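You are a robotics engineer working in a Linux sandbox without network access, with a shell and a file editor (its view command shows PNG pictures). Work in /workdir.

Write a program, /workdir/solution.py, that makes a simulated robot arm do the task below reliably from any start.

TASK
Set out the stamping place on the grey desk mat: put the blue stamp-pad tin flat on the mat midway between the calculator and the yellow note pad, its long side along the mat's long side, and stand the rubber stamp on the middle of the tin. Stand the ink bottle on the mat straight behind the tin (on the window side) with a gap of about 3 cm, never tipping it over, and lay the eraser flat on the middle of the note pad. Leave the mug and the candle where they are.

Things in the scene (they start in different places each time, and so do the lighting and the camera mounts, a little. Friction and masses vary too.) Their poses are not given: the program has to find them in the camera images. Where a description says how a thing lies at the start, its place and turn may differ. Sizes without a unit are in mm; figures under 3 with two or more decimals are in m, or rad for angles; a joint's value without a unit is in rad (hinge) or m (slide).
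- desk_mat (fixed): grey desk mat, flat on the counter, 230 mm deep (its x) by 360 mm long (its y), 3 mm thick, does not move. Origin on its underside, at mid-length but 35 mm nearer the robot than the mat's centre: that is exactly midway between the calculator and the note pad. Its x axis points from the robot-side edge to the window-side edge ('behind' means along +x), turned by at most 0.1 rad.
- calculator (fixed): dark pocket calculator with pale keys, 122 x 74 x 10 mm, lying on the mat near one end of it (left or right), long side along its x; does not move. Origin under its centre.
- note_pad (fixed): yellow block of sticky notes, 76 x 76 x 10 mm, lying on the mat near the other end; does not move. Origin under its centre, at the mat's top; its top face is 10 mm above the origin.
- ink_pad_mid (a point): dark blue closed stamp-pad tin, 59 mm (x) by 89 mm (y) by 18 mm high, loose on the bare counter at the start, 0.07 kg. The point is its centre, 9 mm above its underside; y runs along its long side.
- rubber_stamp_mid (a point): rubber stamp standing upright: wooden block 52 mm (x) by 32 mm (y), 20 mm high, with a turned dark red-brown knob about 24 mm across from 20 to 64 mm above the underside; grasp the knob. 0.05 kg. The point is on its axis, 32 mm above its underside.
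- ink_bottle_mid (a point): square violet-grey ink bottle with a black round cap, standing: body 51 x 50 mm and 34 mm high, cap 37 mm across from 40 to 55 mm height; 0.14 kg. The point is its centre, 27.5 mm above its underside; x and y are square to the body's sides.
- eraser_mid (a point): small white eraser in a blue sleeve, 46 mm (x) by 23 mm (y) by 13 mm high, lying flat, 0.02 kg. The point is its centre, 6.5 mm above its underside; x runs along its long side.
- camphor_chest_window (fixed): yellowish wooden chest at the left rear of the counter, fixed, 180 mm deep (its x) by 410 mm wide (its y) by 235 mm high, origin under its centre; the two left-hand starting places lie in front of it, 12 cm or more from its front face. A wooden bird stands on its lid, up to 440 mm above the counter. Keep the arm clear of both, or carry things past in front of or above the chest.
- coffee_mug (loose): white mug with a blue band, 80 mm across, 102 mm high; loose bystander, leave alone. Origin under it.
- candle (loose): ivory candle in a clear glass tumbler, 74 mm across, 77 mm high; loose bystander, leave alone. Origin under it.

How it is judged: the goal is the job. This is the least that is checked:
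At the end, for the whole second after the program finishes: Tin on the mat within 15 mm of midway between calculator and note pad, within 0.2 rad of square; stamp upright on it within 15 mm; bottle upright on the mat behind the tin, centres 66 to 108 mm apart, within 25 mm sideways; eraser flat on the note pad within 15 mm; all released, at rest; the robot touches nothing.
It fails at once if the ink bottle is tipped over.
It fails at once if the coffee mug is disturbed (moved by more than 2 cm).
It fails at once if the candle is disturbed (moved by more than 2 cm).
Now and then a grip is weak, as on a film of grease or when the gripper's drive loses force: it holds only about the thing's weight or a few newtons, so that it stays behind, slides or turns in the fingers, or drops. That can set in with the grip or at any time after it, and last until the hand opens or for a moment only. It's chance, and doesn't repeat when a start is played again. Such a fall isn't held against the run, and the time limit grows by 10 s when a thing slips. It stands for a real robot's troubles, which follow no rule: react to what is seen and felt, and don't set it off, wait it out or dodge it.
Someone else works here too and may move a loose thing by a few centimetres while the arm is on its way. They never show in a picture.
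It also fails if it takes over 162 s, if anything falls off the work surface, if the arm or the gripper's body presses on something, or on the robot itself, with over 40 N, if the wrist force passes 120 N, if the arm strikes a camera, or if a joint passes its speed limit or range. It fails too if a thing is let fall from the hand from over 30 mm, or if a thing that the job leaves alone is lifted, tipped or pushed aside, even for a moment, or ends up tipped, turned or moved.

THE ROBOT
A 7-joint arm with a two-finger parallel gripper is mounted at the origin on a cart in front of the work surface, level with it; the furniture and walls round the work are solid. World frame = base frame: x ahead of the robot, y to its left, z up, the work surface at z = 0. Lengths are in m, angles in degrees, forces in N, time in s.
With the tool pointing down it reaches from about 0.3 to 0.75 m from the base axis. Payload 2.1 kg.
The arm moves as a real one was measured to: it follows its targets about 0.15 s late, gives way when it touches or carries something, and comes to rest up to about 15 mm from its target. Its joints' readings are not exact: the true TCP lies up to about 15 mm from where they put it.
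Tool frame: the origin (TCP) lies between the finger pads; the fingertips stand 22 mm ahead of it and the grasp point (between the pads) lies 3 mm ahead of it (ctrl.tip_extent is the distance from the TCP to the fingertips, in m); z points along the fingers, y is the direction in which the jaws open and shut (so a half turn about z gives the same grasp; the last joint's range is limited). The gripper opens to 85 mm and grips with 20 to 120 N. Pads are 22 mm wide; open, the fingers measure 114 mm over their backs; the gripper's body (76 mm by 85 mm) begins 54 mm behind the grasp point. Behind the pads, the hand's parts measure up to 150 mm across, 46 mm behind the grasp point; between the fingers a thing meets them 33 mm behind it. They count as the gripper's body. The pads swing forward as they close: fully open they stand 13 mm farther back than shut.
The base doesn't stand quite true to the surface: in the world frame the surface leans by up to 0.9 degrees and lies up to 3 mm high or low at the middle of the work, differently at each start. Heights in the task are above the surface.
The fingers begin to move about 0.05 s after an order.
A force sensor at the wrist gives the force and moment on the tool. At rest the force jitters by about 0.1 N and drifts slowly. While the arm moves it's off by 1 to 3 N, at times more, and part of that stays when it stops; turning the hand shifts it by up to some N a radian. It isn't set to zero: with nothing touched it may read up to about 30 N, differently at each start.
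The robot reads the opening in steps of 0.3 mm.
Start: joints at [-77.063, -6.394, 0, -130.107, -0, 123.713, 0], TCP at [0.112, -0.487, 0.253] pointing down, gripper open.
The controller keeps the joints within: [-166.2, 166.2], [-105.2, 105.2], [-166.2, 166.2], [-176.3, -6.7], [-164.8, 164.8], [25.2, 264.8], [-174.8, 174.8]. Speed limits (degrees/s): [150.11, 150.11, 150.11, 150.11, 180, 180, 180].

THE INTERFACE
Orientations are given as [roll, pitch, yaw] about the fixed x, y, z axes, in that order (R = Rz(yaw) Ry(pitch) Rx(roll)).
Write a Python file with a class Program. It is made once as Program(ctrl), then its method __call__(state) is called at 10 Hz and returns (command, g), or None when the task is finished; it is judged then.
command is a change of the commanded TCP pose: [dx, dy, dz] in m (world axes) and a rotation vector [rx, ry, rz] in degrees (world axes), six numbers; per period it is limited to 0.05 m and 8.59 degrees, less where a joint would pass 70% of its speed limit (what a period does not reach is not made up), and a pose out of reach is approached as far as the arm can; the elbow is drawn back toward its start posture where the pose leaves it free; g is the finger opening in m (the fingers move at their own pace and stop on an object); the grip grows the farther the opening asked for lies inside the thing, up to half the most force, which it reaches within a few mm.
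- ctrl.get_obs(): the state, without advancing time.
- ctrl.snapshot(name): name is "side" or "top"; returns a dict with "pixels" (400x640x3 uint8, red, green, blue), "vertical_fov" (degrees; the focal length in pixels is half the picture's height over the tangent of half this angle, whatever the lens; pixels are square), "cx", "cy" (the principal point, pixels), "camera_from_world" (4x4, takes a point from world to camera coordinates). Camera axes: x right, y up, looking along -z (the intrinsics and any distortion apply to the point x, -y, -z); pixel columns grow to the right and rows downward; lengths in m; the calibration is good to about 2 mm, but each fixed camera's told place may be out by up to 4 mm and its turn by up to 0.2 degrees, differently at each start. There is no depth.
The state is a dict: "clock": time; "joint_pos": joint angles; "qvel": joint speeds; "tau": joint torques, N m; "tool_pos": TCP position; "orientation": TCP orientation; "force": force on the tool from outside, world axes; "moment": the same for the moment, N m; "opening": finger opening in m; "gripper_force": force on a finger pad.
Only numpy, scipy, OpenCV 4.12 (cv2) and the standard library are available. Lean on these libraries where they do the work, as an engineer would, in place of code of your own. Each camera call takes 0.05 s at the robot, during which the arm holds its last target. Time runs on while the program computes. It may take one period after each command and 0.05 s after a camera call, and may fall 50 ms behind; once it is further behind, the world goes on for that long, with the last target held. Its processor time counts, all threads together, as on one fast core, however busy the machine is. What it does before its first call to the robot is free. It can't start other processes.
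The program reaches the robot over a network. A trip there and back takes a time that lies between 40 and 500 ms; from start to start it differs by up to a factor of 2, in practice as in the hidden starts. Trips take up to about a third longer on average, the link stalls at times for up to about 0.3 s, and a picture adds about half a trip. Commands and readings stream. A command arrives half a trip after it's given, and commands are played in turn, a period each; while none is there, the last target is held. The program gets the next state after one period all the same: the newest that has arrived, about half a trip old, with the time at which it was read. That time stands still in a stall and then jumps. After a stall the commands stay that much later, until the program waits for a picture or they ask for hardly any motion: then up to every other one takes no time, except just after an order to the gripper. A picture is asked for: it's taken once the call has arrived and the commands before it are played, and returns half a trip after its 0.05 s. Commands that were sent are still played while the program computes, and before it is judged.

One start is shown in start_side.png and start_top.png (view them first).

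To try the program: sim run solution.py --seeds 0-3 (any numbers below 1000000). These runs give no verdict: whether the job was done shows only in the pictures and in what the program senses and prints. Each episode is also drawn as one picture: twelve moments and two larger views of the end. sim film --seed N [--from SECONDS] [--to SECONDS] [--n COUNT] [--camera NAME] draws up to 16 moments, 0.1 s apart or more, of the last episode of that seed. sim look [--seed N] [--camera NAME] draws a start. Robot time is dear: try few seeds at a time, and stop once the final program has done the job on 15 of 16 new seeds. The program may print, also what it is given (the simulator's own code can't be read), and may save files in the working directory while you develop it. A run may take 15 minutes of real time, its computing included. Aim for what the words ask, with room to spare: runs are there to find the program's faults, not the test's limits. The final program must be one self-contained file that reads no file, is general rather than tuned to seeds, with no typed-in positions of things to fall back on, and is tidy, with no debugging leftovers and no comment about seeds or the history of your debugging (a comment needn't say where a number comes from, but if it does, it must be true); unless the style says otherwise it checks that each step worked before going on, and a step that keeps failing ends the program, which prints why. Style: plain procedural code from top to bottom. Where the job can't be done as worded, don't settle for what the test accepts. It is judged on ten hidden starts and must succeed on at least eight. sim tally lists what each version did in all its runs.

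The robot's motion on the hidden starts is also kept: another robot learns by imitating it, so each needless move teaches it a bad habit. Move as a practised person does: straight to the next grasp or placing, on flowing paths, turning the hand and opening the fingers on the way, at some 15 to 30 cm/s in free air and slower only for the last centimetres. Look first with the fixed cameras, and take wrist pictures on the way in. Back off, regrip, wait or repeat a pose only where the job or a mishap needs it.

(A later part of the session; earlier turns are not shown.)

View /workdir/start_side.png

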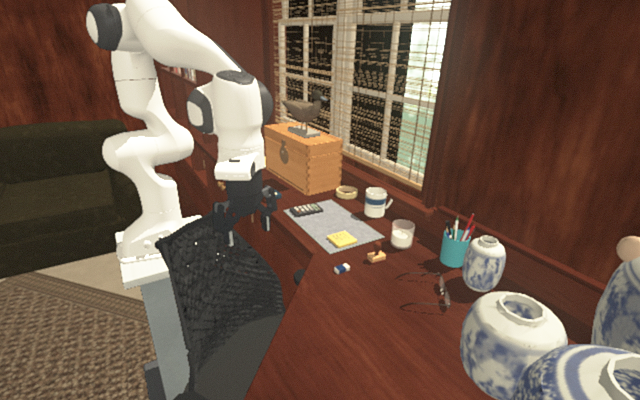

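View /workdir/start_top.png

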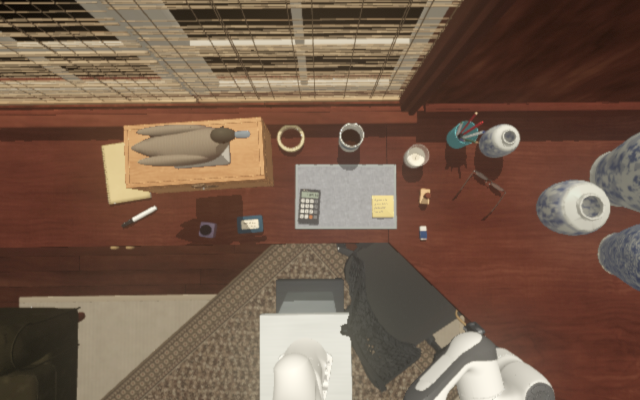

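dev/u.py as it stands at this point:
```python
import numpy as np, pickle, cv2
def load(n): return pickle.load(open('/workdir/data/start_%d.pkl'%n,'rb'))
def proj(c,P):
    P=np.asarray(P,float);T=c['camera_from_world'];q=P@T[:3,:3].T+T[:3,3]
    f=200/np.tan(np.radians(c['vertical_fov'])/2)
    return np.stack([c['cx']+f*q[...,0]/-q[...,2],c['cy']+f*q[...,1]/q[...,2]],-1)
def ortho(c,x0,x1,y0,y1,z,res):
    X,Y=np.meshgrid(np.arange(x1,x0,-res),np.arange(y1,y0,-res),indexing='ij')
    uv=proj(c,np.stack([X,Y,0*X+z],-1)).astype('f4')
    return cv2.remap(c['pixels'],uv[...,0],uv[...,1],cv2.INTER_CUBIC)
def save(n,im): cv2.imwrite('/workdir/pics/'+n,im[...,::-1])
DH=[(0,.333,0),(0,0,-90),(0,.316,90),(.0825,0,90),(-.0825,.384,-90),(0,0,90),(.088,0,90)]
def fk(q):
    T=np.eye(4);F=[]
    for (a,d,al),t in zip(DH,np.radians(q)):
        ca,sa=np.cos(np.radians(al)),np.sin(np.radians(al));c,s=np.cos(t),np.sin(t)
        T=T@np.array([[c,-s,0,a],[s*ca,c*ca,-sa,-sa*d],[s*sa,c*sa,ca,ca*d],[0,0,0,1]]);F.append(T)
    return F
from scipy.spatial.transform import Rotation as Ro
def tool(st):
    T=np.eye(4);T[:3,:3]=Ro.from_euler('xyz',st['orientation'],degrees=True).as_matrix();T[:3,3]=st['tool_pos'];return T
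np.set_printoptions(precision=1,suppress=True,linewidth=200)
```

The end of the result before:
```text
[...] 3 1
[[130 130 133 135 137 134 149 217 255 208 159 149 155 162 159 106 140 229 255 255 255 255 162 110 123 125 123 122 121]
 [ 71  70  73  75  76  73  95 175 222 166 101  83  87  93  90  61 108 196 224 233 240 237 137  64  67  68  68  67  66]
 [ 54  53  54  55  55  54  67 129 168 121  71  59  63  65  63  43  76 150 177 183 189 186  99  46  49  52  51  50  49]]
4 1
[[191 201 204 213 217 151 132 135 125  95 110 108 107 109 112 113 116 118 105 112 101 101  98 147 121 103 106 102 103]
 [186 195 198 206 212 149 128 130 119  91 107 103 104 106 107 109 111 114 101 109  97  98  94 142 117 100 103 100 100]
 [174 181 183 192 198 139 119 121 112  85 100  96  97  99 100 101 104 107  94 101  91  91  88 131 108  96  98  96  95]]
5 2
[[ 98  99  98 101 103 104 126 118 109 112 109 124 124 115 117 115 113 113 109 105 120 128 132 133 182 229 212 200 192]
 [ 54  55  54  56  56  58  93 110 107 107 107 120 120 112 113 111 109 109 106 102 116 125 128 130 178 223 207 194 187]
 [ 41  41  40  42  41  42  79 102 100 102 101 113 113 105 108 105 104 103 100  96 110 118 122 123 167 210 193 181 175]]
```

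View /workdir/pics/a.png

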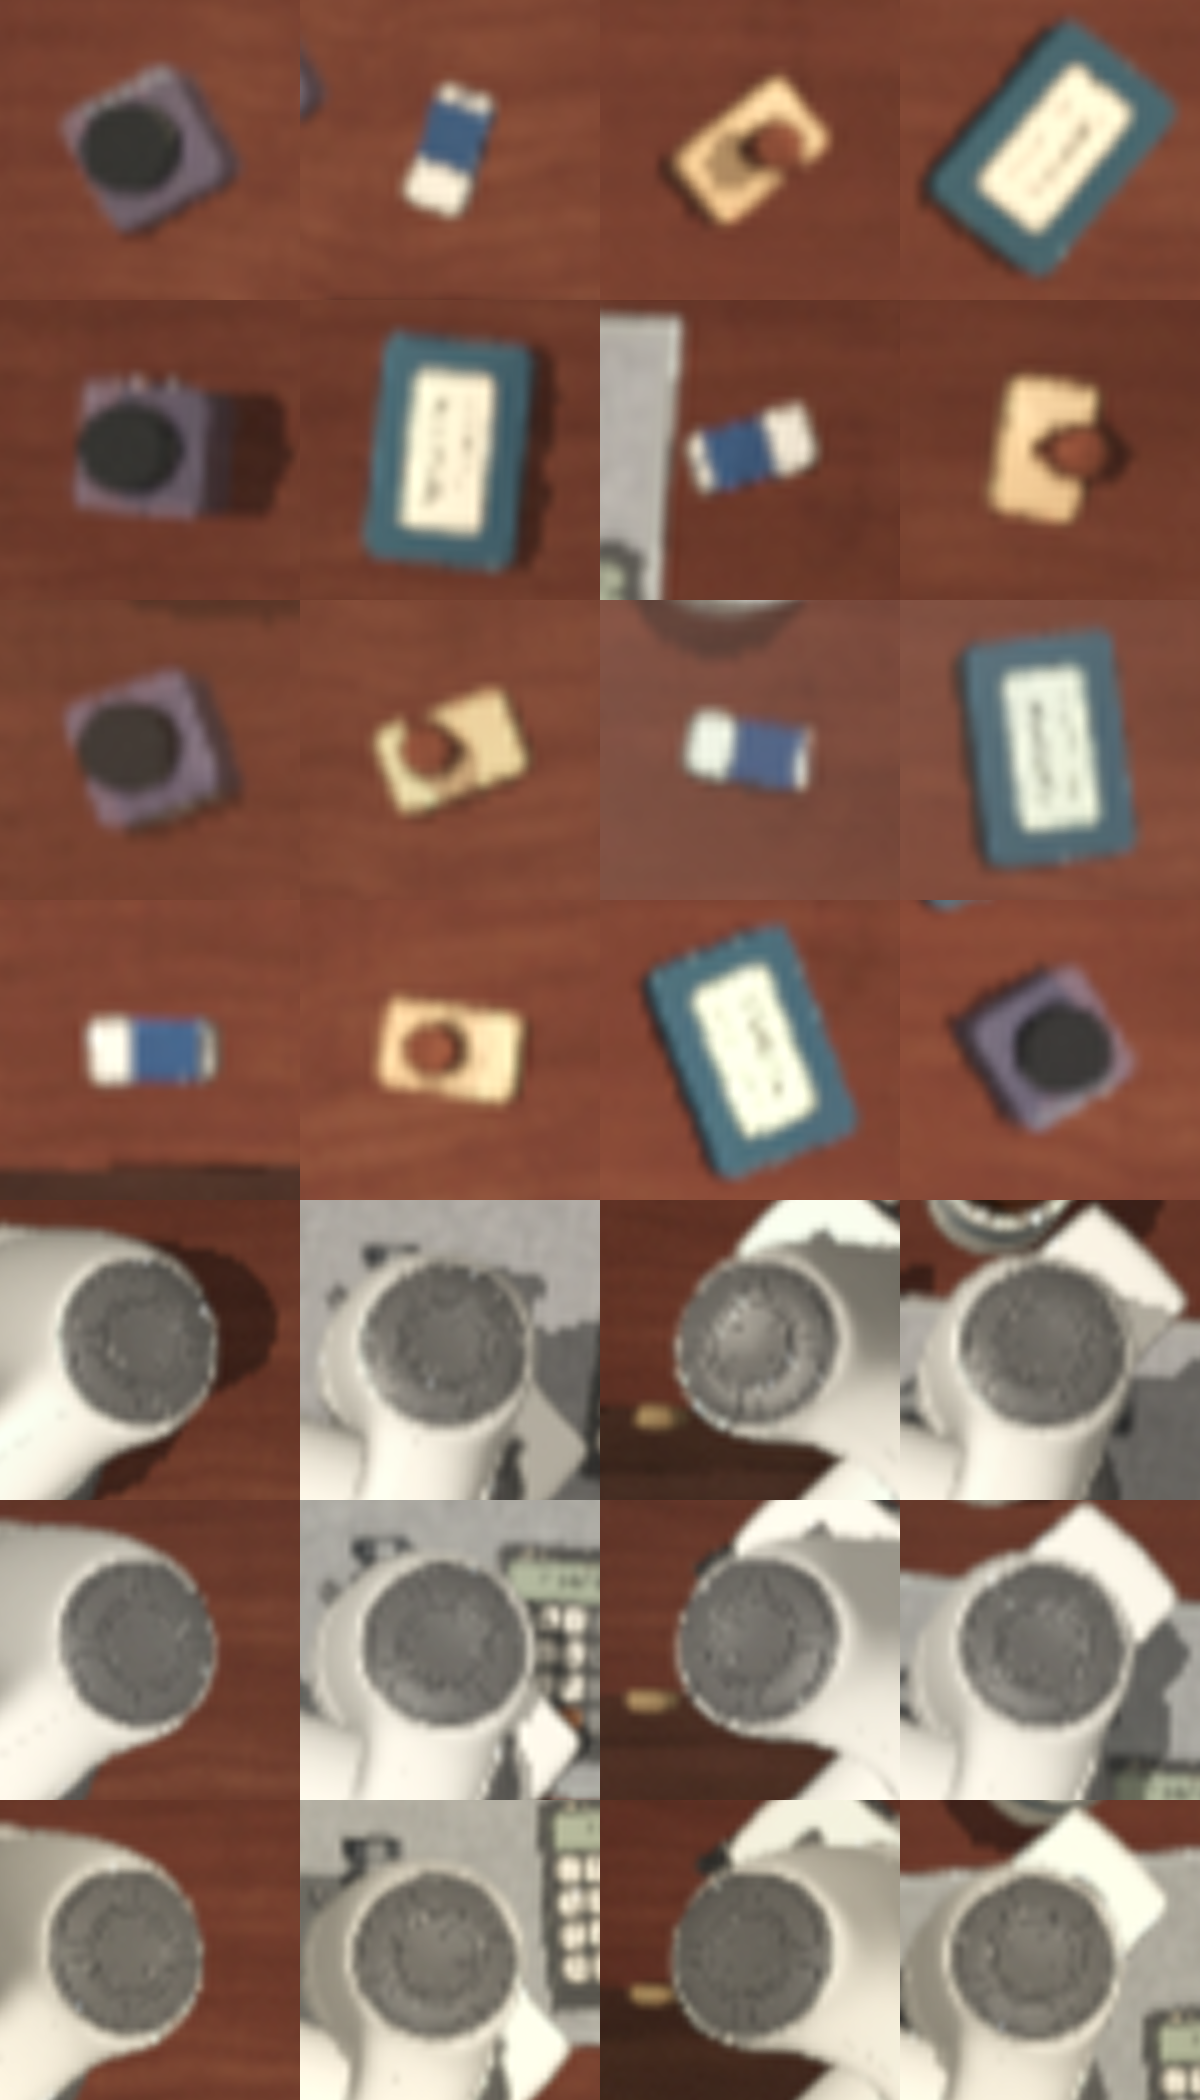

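```bash
cd /workdir/dev; cat > vis.py <<'E'
"""Set out a stamping place: tin, eraser, ink bottle and stamp, one pick and place each.

Things are found by drawing simple models of them and matching these to the colours in the top
picture. The same matching finds the wrist in the top picture and the hand in the side picture;
a Kalman filter turns that into the errors of the joint readings and the lie of the surface.
Motion is written as generators that yield one command per period; do_job() is the whole plan.

A pose is [x, y, z, yaw] in m and rad; a thing's z is its underside's height above the surface.
"""
from itertools import product
from types import SimpleNamespace

import cv2
import numpy as np
from scipy.ndimage import gaussian_filter1d, maximum_filter1d
from scipy.spatial.transform import Rotation


class Failure(Exception):
    """A step cannot be done; the message says why."""


# ---------------------------------------------------------------- shapes

def box(x, y, z):
    """Corners of a box; each extent is (from, to), or a size centred on zero."""
    return np.array(list(product(*[(-e / 2, e / 2) if np.isscalar(e) else e for e in (x, y, z)])))


def drum(radius, z0, z1):
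    turns = np.linspace(0, 2 * np.pi, 16, endpoint=False)
    return np.array([[radius * np.cos(a), radius * np.sin(a), z] for z in (z0, z1) for a in turns])


def heading(yaw):
    return np.array([np.cos(yaw), np.sin(yaw)])


def wrap(angle, period=2 * np.pi):
    return (angle + period / 2) % period - period / 2


def frame(x, y, z, yaw):
    c, s = heading(yaw)
    return np.array([[c, -s, 0, x], [s, c, 0, y], [0, 0, 1, z], [0, 0, 0, 1]])


def apply(transform, points):
    return points @ transform[:3, :3].T + transform[:3, 3]


# A model is a list of (colour, convex part), drawn in this order; colour None only covers.
MODEL = {
    "mat": [("pale", box(.230, .360, (0, .003)))],
    "note pad": [("yellow", box(.076, .076, (0, .010)))],
    "tin": [("blue", box(.059, .089, (0, .018))), (None, box(.033, .067, (.018, .018)))],
    "eraser": [("coloured", box(.046, .023, (0, .013))),
               ("blue", box((-.007, .019), .023, (.006, .013)))],
    "bottle": [("inky", box(.051, .050, (0, .034))), ("black", drum(.0185, .040, .055))],
    "stamp": [("beech", box(.052, .032, (.003, .020))), (None, drum(.007, .020, .044)),
              (None, drum(.0115, .046, .060))],
    "candle": [("pale", drum(.033, .010, .045))],
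}
SHOWS_AS = {"coloured": ("coloured", "blue"), "inky": ("inky", "black")}
SYMMETRY = {"tin": np.pi, "eraser": 2 * np.pi, "bottle": np.pi / 2, "stamp": np.pi}
SIZE = {"tin": (.059, .089, .018), "eraser": (.046, .023, .013), "bottle": (.051, .050, .055),
        "stamp": (.052, .032, .064), "mat": (.230, .360, .003), "note pad": (.076, .076, .010),
        "calculator": (.122, .074, .010), "candle": (.074, .074, .077)}
THINGS = ("tin", "eraser", "bottle", "stamp")


# ---------------------------------------------------------------- the robot's geometry

LINKS = [(0, .333, 0), (0, 0, -90), (0, .316, 90), (.0825, 0, 90), (-.0825, .384, -90),
         (0, 0, 90), (.088, 0, 90)]  # modified Denavit-Hartenberg a, d, alpha
TOOL_LENGTH = .2584                  # from the last joint's frame to the TCP
WRIST_CAP = np.array([0, 0, -.338])  # grey disc on top of the wrist, in the tool frame


def arm_frames(joints):
    """The seven joint frames, then the tool frame."""
    frames = [np.eye(4)]
    for (a, d, alpha), angle in zip(LINKS, joints):
        c, s = heading(np.radians(alpha))
        twist = np.array([[1, 0, 0, a], [0, c, -s, 0], [0, s, c, 0], [0, 0, 0, 1]])
        frames.append(frames[-1] @ twist @ frame(0, 0, d, angle))
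    return frames[1:] + [frames[-1] @ frame(0, 0, TOOL_LENGTH, 0)]


def tip_reach(opening):
    """How far the fingertips stand ahead of the TCP: they swing forward as they close."""
    return np.sqrt(.0575 ** 2 - (opening / 2 - .0057) ** 2) - .0352


def hand_model(opening):
    gap, tip = opening / 2, tip_reach(opening)
    swing = (.085 - opening) * 9.4 - .12
    knuckle = np.array([.0306, -.0857]) + .0317 * heading(swing)

    def bar(width, *ends):
        return np.vstack([box(width, .010, .010) + [0, y, z] for y, z in ends])

    finger = [("black", bar(.020, (.0306, -.0857), knuckle)),
              ("black", bar(.027, knuckle, (gap + .0255, tip - .051))),
              ("black", bar(.037, (.0132, -.0797), (gap + .0075, tip - .0445))),
              ("black", bar(.018, (gap + .0255, tip - .051), (gap + .0075, tip - .0445),
                            (gap + .010, tip - .030))),
              ("black", box(.022, (gap + .006, gap + .013), (tip - .0375, tip - .002))),
              (None, box(.022, (gap, gap + .006), (tip - .0375, tip)))]
    body = [("black", drum(.0375, -.151, -.110)), ("black", box(.060, .076, (-.110, -.072)))]
    return body + finger + [(colour, part * [1, -1, 1]) for colour, part in finger]


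# ---------------------------------------------------------------- calibration

# The top camera defines the world. Estimated against it are the errors of the joint readings,
# of the base's place and of the side camera's pose, and the surface's height and two slopes.
JOINTS, BASE, SIDE_PLACE, SIDE_TURN, SURFACE = (
    slice(0, 7), slice(7, 10), slice(10, 13), slice(13, 16), slice(16, 19))
ERROR_SPREAD = np.r_[[.006] * 7, .004, .004, .002, [.004] * 3, [.003] * 3, .003, .008, .008]
WORK_MIDDLE = np.array([.52, 0.])


def surface(errors, xy):
    height, *slope = errors[SURFACE]
    return height + (xy - WORK_MIDDLE) @ slope


def true_tool(errors, state):
    tool = arm_frames(np.radians(state["joint_pos"]) + errors[JOINTS])[-1]
    tool[:3, 3] += errors[BASE]
    return tool


def camera(errors, view):
    correction = np.eye(4)
    if view.name == "side":
        correction[:3, :3] = cv2.Rodrigues(errors[SIDE_TURN])[0]
        correction[:3, 3] = errors[SIDE_PLACE]
    return correction @ view.camera_from_world


def project(errors, view, points):
    local = apply(camera(errors, view), points)
    return view.centre + view.focal * local[..., :2] * [-1, 1] / local[..., 2:]


def back_project(errors, view, pixel, height):
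    """The point seen at this pixel that lies at this height above the surface."""
    mount = np.linalg.inv(camera(errors, view))
    ray = mount[:3, :3] @ np.r_[(pixel - view.centre) * [1, -1] / view.focal, -1]
    point = mount[:3, 3]
    for _ in range(2):
        point = point + ray * (surface(errors, point[:2]) + height - point[2]) / ray[2]
    return point


def calibrate(w, predict, measured, spread):
    """One Kalman update of the errors from predict(errors) = measured; outliers count less."""
    expected = np.atleast_1d(predict(w.errors))
    slope = np.array([(predict(w.errors + step) - expected) / 1e-4
                      for step in 1e-4 * np.eye(len(w.errors))]).T
    miss = measured - expected
    variance = slope @ w.covariance @ slope.T + spread ** 2 * np.eye(len(miss))
    variance *= max(1, miss @ np.linalg.solve(variance, miss) / 9) ** 2
    gain = w.covariance @ slope.T @ np.linalg.inv(variance)
    w.errors = w.errors + gain @ miss
    w.covariance = w.covariance - gain @ slope @ w.covariance


# ---------------------------------------------------------------- vision

FINE = 4     # models are drawn this much finer than the picture
SEEN = .5    # least overlap of model and picture that counts as a find


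def take_picture(w, name):
    shot = w.ctrl.snapshot(name)
    pixels = shot["pixels"].astype(np.float32)
    return SimpleNamespace(
        name=name, pixels=pixels, camera_from_world=np.array(shot["camera_from_world"]),
        centre=np.array([shot["cx"], shot["cy"]]), clear=np.ones(pixels.shape[:2], np.float32),
        focal=len(pixels) / 2 / np.tan(np.radians(shot["vertical_fov"]) / 2))


def ramp(value, none, full):
    return np.clip((value - none) / (full - none), 0, 1)


def likeness(w, pixels, colour):
    """How much each pixel is of this colour, 0 to 1. Ratios keep it steady under shadows."""
    r, g, b = np.moveaxis((pixels + 3) / w.mat_colour, -1, 0)
    redness, blueness = (r - g) / (r + g), (b - r) / (b + r)
    if colour == "blue":
        return ramp(blueness, .02, .18) * ramp(redness, .02, -.08)
    if colour == "coloured":
        return ramp(blueness, -.17, -.05)
    if colour == "inky":
        return ramp(blueness, -.24, -.06) * ramp(g, .75, .55)
    if colour == "black":
        return ramp(blueness, -.30, -.10) * ramp(np.maximum(r, b), .48, .30)
    if colour == "grey":
        return ramp(redness, .20, .08) * ramp(g, 1., .70) * ramp(g, .25, .40)
    if colour == "beech":
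        return ramp(redness, .19, .11) * ramp(blueness, -.06, -.11) * ramp(g, .40, .65)
    if colour == "yellow":
        return ramp((g - b) / (g + b), .04, .12) * ramp(redness, .16, .08) * ramp(g, .45, .65)
    return ramp(redness, .18, .06) * ramp(g, .15, .30)


def draw(outlines, colour, corner, size):
    """Where the model shows this colour, and the same with a narrow border round it."""
    canvas = np.zeros(size[::-1] * FINE, np.uint8)
    for own, outline in outlines:
        points = np.rint(((outline - corner + .5) * FINE - .5) * 16).astype(np.int32)
        shown = own in SHOWS_AS.get(colour, (colour,))
        cv2.fillConvexPoly(canvas, cv2.convexHull(points), 255 * shown, shift=4)
    wider = cv2.dilate(canvas, np.ones((4 * FINE + 1,) * 2, np.uint8))
    return [cv2.resize(image, tuple(size), interpolation=cv2.INTER_AREA).astype(np.float32) / 255
            for image in (canvas, wider)]


def summit(values, i):
    """The index of a peak, refined by a parabola."""
    if not 0 < i < len(values) - 1:
        return float(i)
    a, b, c = values[i - 1:i + 2]
    return i + .5 * (c - a) / max(2 * b - a - c, 1e-9)


def match(w, view, model, transform, reach):
    """Slide the drawn model by up to reach pixels to where it fits the picture best."""
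    outlines = [(c, project(w.errors, view, apply(transform, part))) for c, part in model]
    points = np.vstack([outline for _, outline in outlines])
    corner = np.floor(points.min(0)).astype(int) - 3
    size = np.ceil(points.max(0)).astype(int) + 4 - corner
    window = tuple(size + 2 * reach), tuple(corner + (size - 1) / 2)
    pixels, clear = cv2.getRectSubPix(view.pixels, *window), cv2.getRectSubPix(view.clear, *window)
    layers = [(likeness(w, pixels, colour), *draw(outlines, colour, corner, size))
              for colour in sorted({colour for colour, _ in model if colour})]
    scores = sum(cv2.matchTemplate(clear * seen, 2 * body - wider, cv2.TM_CCORR)
                 for seen, body, wider in layers)
    _, score, _, (u, v) = cv2.minMaxLoc(scores)
    at = np.s_[v:v + size[1], u:u + size[0]]
    overlaps = [(clear[at] * np.minimum(seen[at], body)).sum()
                / ((clear[at] * np.maximum(seen[at] * wider, body)).sum() + 1)
                for seen, body, wider in layers]
    area = sum(wider for _, _, wider in layers)
    return SimpleNamespace(
        shift=np.array([summit(scores[v], u), summit(scores[:, u], v)]) - reach, score=score,
        overlap=np.prod(overlaps) ** (1 / len(layers)), clear=(clear[at] * area).sum() / area.sum())


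def frame_of(w, pose):
    return frame(*pose[:2], surface(w.errors, pose[:2]) + pose[2], pose[3])


def fit_turns(w, view, name, pose, turns, reach):
    """The best fit of a thing near this pose, among evenly spaced turns from it."""
    fits = [match(w, view, MODEL[name], frame_of(w, pose + [0, 0, 0, turn]), reach)
            for turn in turns]
    scores = [fit.score for fit in fits]
    best = int(np.argmax(scores))
    pixel = project(w.errors, view, frame_of(w, pose)[:3, 3]) + fits[best].shift
    turn = np.interp(summit(scores, best), range(len(turns)), turns)
    fits[best].pose = np.r_[back_project(w.errors, view, pixel, pose[2])[:2], pose[2],
                            pose[3] + turn]
    return fits[best]


def over(w, name, xy):
    """Whether this place lies within a thing's outline."""
    local = apply(np.linalg.inv(frame(*w.pose[name])), np.r_[xy, 0])
    return np.all(np.abs(local[:2]) < np.array(SIZE[name][:2]) / 2)


def top_of(w, name):
    return w.pose[name][2] + SIZE[name][2]


def rest_height(w, name, xy):
    """The height of whatever this thing would stand on at this place."""
    bases = ["mat", "note pad", "calculator"] + ["tin"] * (name != "tin")
    return max([top_of(w, base) for base in bases if over(w, base, xy)], default=0.)


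def fit_thing(w, view, name, xy):
    """Fit one of the four things near this place, however it is turned."""
    pose = np.r_[xy, rest_height(w, name, xy), 0]
    fit = fit_turns(w, view, name, pose, np.arange(0, SYMMETRY[name] - .01, np.pi / 10), 6)
    return fit_turns(w, view, name, fit.pose, np.linspace(-.2, .2, 5), 2)


def blobs(w, view, colour, width, count):
    """The places within the arm's reach that look most like a patch of this colour and width."""
    region = project(w.errors, view, box((.30, .80), 1.2, (0, 0)))
    low, high = np.maximum(region.min(0), 0).astype(int), region.max(0).astype(int)
    seen = likeness(w, view.pixels[low[1]:high[1], low[0]:high[0]], colour)
    seen = seen * view.clear[low[1]:high[1], low[0]:high[0]]
    span = int(width * np.ptp(region, axis=0).max() / 1.2) | 1
    response = cv2.blur(seen, (span, span)) - 1.5 * cv2.blur(seen, (2 * span + 1,) * 2)
    places = []
    for _ in range(count):
        peak = cv2.minMaxLoc(response)[3]
        places.append(back_project(w.errors, view, low + peak, .01)[:2])
        cv2.circle(response, peak, span, -1., -1)
    return places


def search_thing(w, view, name):
    colour, width = {"tin": ("blue", .085), "eraser": ("blue", .025), "bottle": ("inky", .055),
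                     "stamp": ("beech", .045)}[name]
    fits = []
    for xy in blobs(w, view, colour, width, 4):
        fits.append(fit_thing(w, view, name, xy))
        if fits[-1].overlap > .7:
            break
    return max(fits, key=lambda fit: fit.overlap)


def find_fixed_things(w, top):
    """Find the mat, the note pad, the calculator and the candle, and take the mat as grey."""
    rough = fit_turns(w, top, "mat", np.r_[WORK_MIDDLE, 0, 0], np.linspace(-.1, .1, 5), 65)
    mat = fit_turns(w, top, "mat", rough.pose, np.linspace(-.04, .04, 5), 3)
    w.pose["mat"] = mat.pose
    patch = cv2.getRectSubPix(top.pixels, (50, 50),
                              tuple(project(w.errors, top, mat.pose[:3]))).reshape(-1, 3)
    w.mat_colour = patch[patch[:, 1] >= np.percentile(patch[:, 1], 70)].mean(0)

    ends = apply(frame(*mat.pose), np.array([[-.035, .13, .003], [-.035, -.13, .003]]))
    pad = max((fit_turns(w, top, "note pad", np.r_[end, mat.pose[3]], [-.1, 0, .1], 6)
               for end in ends), key=lambda fit: fit.score)
    if min(mat.overlap, pad.overlap) < SEEN:
        raise Failure("the mat with its note pad cannot be made out")
    w.pose["note pad"] = pad.pose
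    w.pose["calculator"] = np.r_[ends.sum(0) - pad.pose[:3], mat.pose[3]]
    candles = [fit_turns(w, top, "candle", np.r_[xy, 0, 0], [0], 6)
               for xy in blobs(w, top, "pale", .07, 6)]
    w.pose["candle"] = max(candles, key=lambda fit: fit.overlap).pose


def hide_arm(w, view):
    """Mark the pixels that the arm and the hand cover."""
    frames = arm_frames(np.radians(w.state["joint_pos"]) + w.errors[JOINTS])
    tool = true_tool(w.errors, w.state)
    parts = [apply(frames[4], drum(.065, -.44, -.20)),
             apply(frames[4], box(.09, (.03, .125), (-.24, .045))),
             apply(frames[5], drum(.048, -.11, .055)), apply(tool, drum(.046, -.335, -.151)),
             apply(tool @ frame(0, 0, 0, np.pi / 4), box((0, .09), .06, (-.195, -.155)))]
    for part in parts + [apply(tool, part) for _, part in hand_model(w.state["opening"])]:
        outline = np.rint(project(w.errors, view, part)).astype(np.int32)
        cv2.fillConvexPoly(view.clear, cv2.convexHull(outline), 0.)


def sight_hand(w, view):
    """Calibrate from where the wrist's cap (top picture) or the hand (side picture) is seen."""
    state, tool = w.state, true_tool(w.errors, w.state)
    if view.name == "top":
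        mark, model = WRIST_CAP, [("grey", drum(.033, 0, 0) + WRIST_CAP)]
    else:
        eye = np.linalg.inv(camera(w.errors, view) @ tool)[:2, 3]
        mark = np.array([0, 0, -.06])
        model = sorted(hand_model(state["opening"]), key=lambda part: part[1].mean(0)[:2] @ eye)
        model += [(None, drum(.042, -.24, -.158)),
                  (None, apply(frame(0, 0, 0, np.pi / 4), box((0, .086), .056, (-.19, -.168))))]
    fit = match(w, view, model, tool, 9)
    DBG('hand',view.name,fit,model,tool,view) #DBG
    if fit.overlap > SEEN:
        def predict(errors):
            return project(errors, view, apply(true_tool(errors, state), mark))
        calibrate(w, predict, predict(w.errors) + fit.shift, .4)


def sight_surface(w, top, side, name):
    """Calibrate from where the side camera sees a thing just found in the top picture."""
    pose = w.pose[name]
    fit = match(w, side, MODEL[name], frame_of(w, pose), 5)
    DBG('surf',name,fit,MODEL[name],frame_of(w,pose),side) #DBG
    if fit.overlap > SEEN and fit.clear > .95:
        origin = frame_of(w, pose)[:3, 3]
        pixel = project(w.errors, top, origin)
        calibrate(w, lambda errors: project(errors, side, back_project(errors, top, pixel, pose[2])),
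                  project(w.errors, side, origin) + fit.shift, .5)
E
cat > t1.py <<'E'
from u import *
import vis as V,time,glob
from types import SimpleNamespace as NS
np.set_printoptions(precision=2)
def world(d): return NS(ctrl=NS(snapshot=lambda n:d[n]),errors=np.zeros(19),covariance=np.diag(V.ERROR_SPREAD**2),pose={},mat_colour=np.float32([185,182,175]),state=d.get('st'))
def overlay(w,view,model,T,shift=(0,0),half=16,S=6):
    P=[V.project(w.errors,view,V.apply(T,p))+shift for _,p in model];c=np.round(np.vstack(P).mean(0))
    im=cv2.resize(cv2.getRectSubPix(view.pixels,(2*half+1,)*2,tuple(c)),None,fx=S,fy=S,interpolation=cv2.INTER_CUBIC).clip(0,255).astype('u1')
    for p in P: cv2.polylines(im,[cv2.convexHull(np.rint((p-c+half+.5)*S-.5).astype('i4'))],True,(0,255,0))
    return im
if __name__=='__main__':
  D=[load(i) for i in range(8)]
  for f in sorted(glob.glob('../data/look/*')): D.append({'top':dict(D[2]['top'],pixels=cv2.imread(f)[...,::-1])})
  ims=[]
  for i,d in enumerate(D):
    w=world(d);t=time.process_time();top=V.take_picture(w,'top')
    try: V.find_fixed_things(w,top)
    except V.Failure as e: print(i,e);continue
    ov=[]
    for n in V.THINGS: f=V.search_thing(w,top,n);w.pose[n]=f.pose;ov.append(f.overlap)
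    dist=lambda a,b:round(1000*np.linalg.norm(w.pose[a][:2]-w.pose[b][:2]))
    print(i,np.array(ov),w.mat_colour.round(),w.pose['candle'][:2],min((dist(n,'candle'),n) for n in V.THINGS),min(dist(a,b) for a in V.THINGS for b in V.THINGS if a<b),(1000*V.apply(np.linalg.inv(V.frame(*w.pose['mat'])),w.pose['note pad'][:3])[:2]).round(),'%.2f'%(time.process_time()-t))
    ims.append(np.hstack([overlay(w,top,V.MODEL[n],V.frame_of(w,w.pose[n]),S=3) for n in V.THINGS+('candle',)]))
  save('a.png',np.vstack([np.hstack(ims[i:i+4]) for i in range(0,len(ims)-3,4)]))
E
python3 t1.py
```

View /workdir/pics/a.png

```text
0 [0.71 0.79 0.8  0.82] [194. 189. 175.] [ 0.72 -0.38] (171, 'stamp') 88 [-35. 130.] 0.08
1 [0.69 0.8  0.76 0.82] [186. 184. 177.] [ 0.67 -0.4 ] (192, 'tin') 107 [-35. 130.] 0.09
2 [0.66 0.8  0.83 0.87] [203. 203. 195.] [ 0.7 -0.4] (131, 'bottle') 126 [-35. 130.] 0.09
3 [0.75 0.75 0.82 0.85] [184. 179. 172.] [ 0.71 -0.39] (103, 'eraser') 202 [-35. 129.] 0.07
4 [0.63 0.76 0.67 0.79] [206. 200. 199.] [ 0.43 -0.42] (15, 'tin') 123 [ -35. -131.] 0.11
5 [0.67 0.81 0.84 0.82] [221. 216. 205.] [ 0.68 -0.4 ] (124, 'tin') 118 [ -35. -130.] 0.09
6 [0.74 0.8  0.8  0.84] [208. 206. 198.] [ 0.67 -0.38] (182, 'eraser') 132 [-35. 130.] 0.06
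7 [0.71 0.78 0.8  0.79] [211. 211. 205.] [ 0.67 -0.36] (129, 'tin') 110 [-35. 130.] 0.07
8 [0.6  0.74 0.47 0.8 ] [185. 182. 171.] [0.44 0.32] (9, 'tin') 171 [ -35. -130.] 0.11
9 [0.68 0.8  0.77 0.8 ] [208. 201. 196.] [ 0.65 -0.41] (106, 'eraser') 147 [-34. 127.] 0.09
10 [0.65 0.78 0.59 0.79] [175. 173. 168.] [ 0.41 -0.42] (17, 'tin') 170 [-35. 130.] 0.11
11 [0.75 0.82 0.81 0.83] [196. 195. 190.] [ 0.65 -0.43] (152, 'bottle') 123 [ -35. -130.] 0.07
12 [0.67 0.79 0.84 0.83] [199. 197. 195.] [0.46 0.33] (9, 'tin') 141 [ -37. -136.] 0.09
13 [0.69 0.81 0.79 0.86] [189. 187. 182.] [ 0.7 -0.4] (135, 'tin') 128 [-35. 129.] 0.09
14 [0.73 0.78 0.84 0.84] [202. 199. 198.] [0.44 0.51] (5, 'tin') 165 [ -35. -132.] 0.07
15 [0.73 0.84 0.83 0.85] [198. 196. 187.] [ 0.67 -0.4 ] (130, 'eraser') 130 [-35. 130.] 0.07
16 [0.72 0.81 0.82 0.84] [191. 187. 183.] [0.47 0.16] (18, 'tin') 128 [-35. 130.] 0.07
17 [0.68 0.77 0.84 0.84] [213. 214. 210.] [ 0.4  -0.37] (9, 'tin') 114 [ -35. -134.] 0.09
18 [0.7  0.8  0.81 0.84] [180. 181. 168.] [0.46 0.34] (19, 'tin') 127 [ -35. -131.] 0.07
19 [0.69 0.81 0.85 0.86] [204. 199. 190.] [0.45 0.34] (9, 'tin') 131 [ -35. -133.] 0.09
20 [0.7  0.79 0.75 0.84] [186. 182. 172.] [ 0.5  -0.47] (8, 'tin') 137 [ -35. -131.] 0.07
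21 [0.56 0.77 0.62 0.78] [201. 199. 198.] [ 0.69 -0.38] (142, 'stamp') 101 [-36. 128.] 0.11
22 [0.74 0.83 0.82 0.86] [209. 201. 197.] [0.51 0.22] (10, 'tin') 160 [ -35. -131.] 0.07
23 [0.72 0.81 0.36 0.84] [203. 202. 198.] [ 0.54 -0.39] (17, 'tin') 126 [-35. 130.] 0.10
24 [0.45 0.56 0.7  0.73] [218. 215. 207.] [ 0.38 -0.46] (19, 'tin') 177 [-34. 130.] 0.14
25 [0.67 0.81 0.71 0.84] [185. 185. 178.] [ 0.54 -0.4 ] (20, 'tin') 117 [-35. 130.] 0.09
26 [0.65 0.76 0.83 0.77] [216. 212. 207.] [ 0.42 -0.51] (5, 'tin') 140 [-35. 128.] 0.09
27 [0.66 0.77 0.82 0.87] [200. 201. 198.] [ 0.44 -0.37] (18, 'tin') 118 [ -35. -130.] 0.09
28 [0.74 0.83 0.83 0.85] [206. 202. 196.] [ 0.69 -0.37] (139, 'bottle') 124 [ -35. -130.] 0.08
29 [0.51 0.73 0.54 0.83] [186. 187. 180.] [0.45 0.38] (6, 'tin') 120 [-34. 127.] 0.12
30 [0.45 0.78 0.67 0.81] [191. 186. 179.] [ 0.44 -0.4 ] (135, 'stamp') 152 [ -35. -133.] 0.11
31 [0.7  0.81 0.85 0.85] [178. 173. 166.] [ 0.4  -0.39] (16, 'tin') 106 [-35. 130.] 0.09
32 [0.68 0.8  0.77 0.86] [187. 183. 178.] [ 0.4  -0.45] (9, 'tin') 138 [ -35. -130.] 0.09
33 [0.55 0.75 0.59 0.85] [215. 209. 196.] [0.47 0.33] (17, 'tin') 114 [-35. 130.] 0.11
34 [0.77 0.78 0.82 0.78] [190. 184. 176.] [0.47 0.26] (13, 'tin') 119 [ -36. -132.] 0.07
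35 [0.54 0.76 0.6  0.88] [184. 185. 179.] [ 0.56 -0.41] (21, 'tin') 127 [ -36. -131.] 0.11
36 [0.72 0.81 0.74 0.8 ] [187. 189. 181.] [ 0.6  -0.39] (8, 'tin') 102 [ -35. -132.] 0.06
37 [0.72 0.87 0.85 0.84] [190. 184. 174.] [ 0.52 -0.43] (8, 'tin') 123 [-36. 130.] 0.07
38 [0.71 0.83 0.81 0.8 ] [200. 199. 197.] [ 0.73 -0.35] (177, 'eraser') 149 [ -35. -131.] 0.07
39 [0.71 0.81 0.74 0.84] [179. 172. 164.] [ 0.7  -0.42] (159, 'tin') 165 [ -35. -129.] 0.08
40 [0.62 0.79 0.82 0.87] [207. 203. 194.] [ 0.68 -0.38] (133, 'eraser') 113 [ -35. -130.] 0.08
41 [0.52 0.77 0.55 0.84] [205. 201. 189.] [ 0.7 -0.4] (170, 'stamp') 149 [-35. 129.] 0.11
42 [0.77 0.81 0.75 0.81] [196. 188. 176.] [ 0.34 -0.46] (18, 'tin') 87 [ -35. -131.] 0.07
43 [0.64 0.81 0.6  0.82] [182. 174. 160.] [ 0.55 -0.4 ] (18, 'tin') 119 [ -35. -130.] 0.11
44 [0.67 0.75 0.72 0.82] [190. 187. 183.] [ 0.67 -0.39] (127, 'tin') 120 [-35. 128.] 0.09
45 [0.73 0.84 0.85 0.82] [207. 202. 195.] [ 0.47 -0.48] (18, 'tin') 154 [ -35. -132.] 0.07
46 [0.43 0.69 0.6  0.89] [212. 209. 201.] [0.47 0.28] (185, 'stamp') 210 [-35. 129.] 0.16
47 [0.65 0.75 0.77 0.8 ] [211. 208. 204.] [ 0.5  -0.35] (11, 'tin') 129 [-35. 130.] 0.09
48 [0.72 0.83 0.85 0.86] [173. 171. 166.] [0.46 0.22] (18, 'tin') 124 [ -35. -133.] 0.07
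49 [0.7  0.79 0.89 0.87] [190. 187. 174.] [0.48 0.47] (5, 'tin') 125 [-35. 130.] 0.09
50 [0.58 0.79 0.68 0.83] [219. 215. 202.] [ 0.52 -0.38] (21, 'tin') 118 [ -35. -132.] 0.11
51 [0.5  0.74 0.57 0.87] [197. 196. 186.] [0.46 0.21] (145, 'bottle') 121 [-35. 128.] 0.11
52 [0.57 0.76 0.59 0.77] [198. 196. 187.] [ 0.69 -0.38] (141, 'bottle') 114 [-35. 129.] 0.11
53 [0.67 0.81 0.76 0.84] [191. 185. 178.] [ 0.68 -0.38] (128, 'tin') 119 [-35. 129.] 0.09
54 [0.53 0.77 0.66 0.8 ] [184. 184. 177.] [ 0.67 -0.38] (151, 'stamp') 113 [-35. 128.] 0.11
55 [0.72 0.78 0.84 0.82] [218. 212. 206.] [ 0.66 -0.34] (105, 'bottle') 105 [ -35. -131.] 0.07
56 [0.7  0.79 0.81 0.78] [178. 177. 170.] [ 0.69 -0.41] (213, 'tin') 133 [-35. 130.] 0.09
57 [0.69 0.77 0.8  0.75] [209. 211. 201.] [ 0.65 -0.39] (132, 'stamp') 161 [-35. 130.] 0.09
58 [0.73 0.8  0.81 0.78] [210. 205. 200.] [ 0.56 -0.35] (19, 'tin') 133 [ -35. -131.] 0.07
59 [0.47 0.8  0.6  0.81] [185. 180. 177.] [0.45 0.26] (166, 'stamp') 181 [ -35. -131.] 0.11
60 [0.7  0.79 0.82 0.73] [216. 207. 199.] [ 0.67 -0.44] (126, 'eraser') 167 [ -35. -132.] 0.07
61 [0.53 0.77 0.68 0.86] [207. 207. 194.] [0.45 0.2 ] (18, 'tin') 114 [-35. 131.] 0.11
62 [0.69 0.82 0.82 0.84] [199. 195. 190.] [ 0.65 -0.37] (136, 'stamp') 99 [-34. 130.] 0.09
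63 [0.74 0.81 0.81 0.79] [206. 207. 200.] [ 0.69 -0.42] (210, 'bottle') 153 [-37. 132.] 0.08
64 [0.68 0.8  0.8  0.85] [200. 195. 183.] [0.45 0.33] (20, 'tin') 118 [-35. 129.] 0.09
65 [0.71 0.8  0.75 0.78] [177. 180. 182.] [ 0.66 -0.38] (136, 'tin') 130 [-35. 129.] 0.07
66 [0.49 0.77 0.41 0.84] [207. 208. 202.] [ 0.49 -0.37] (9, 'tin') 123 [-35. 130.] 0.12
67 [0.71 0.77 0.85 0.86] [220. 215. 203.] [ 0.55 -0.47] (114, 'tin') 170 [-35. 130.] 0.08
```

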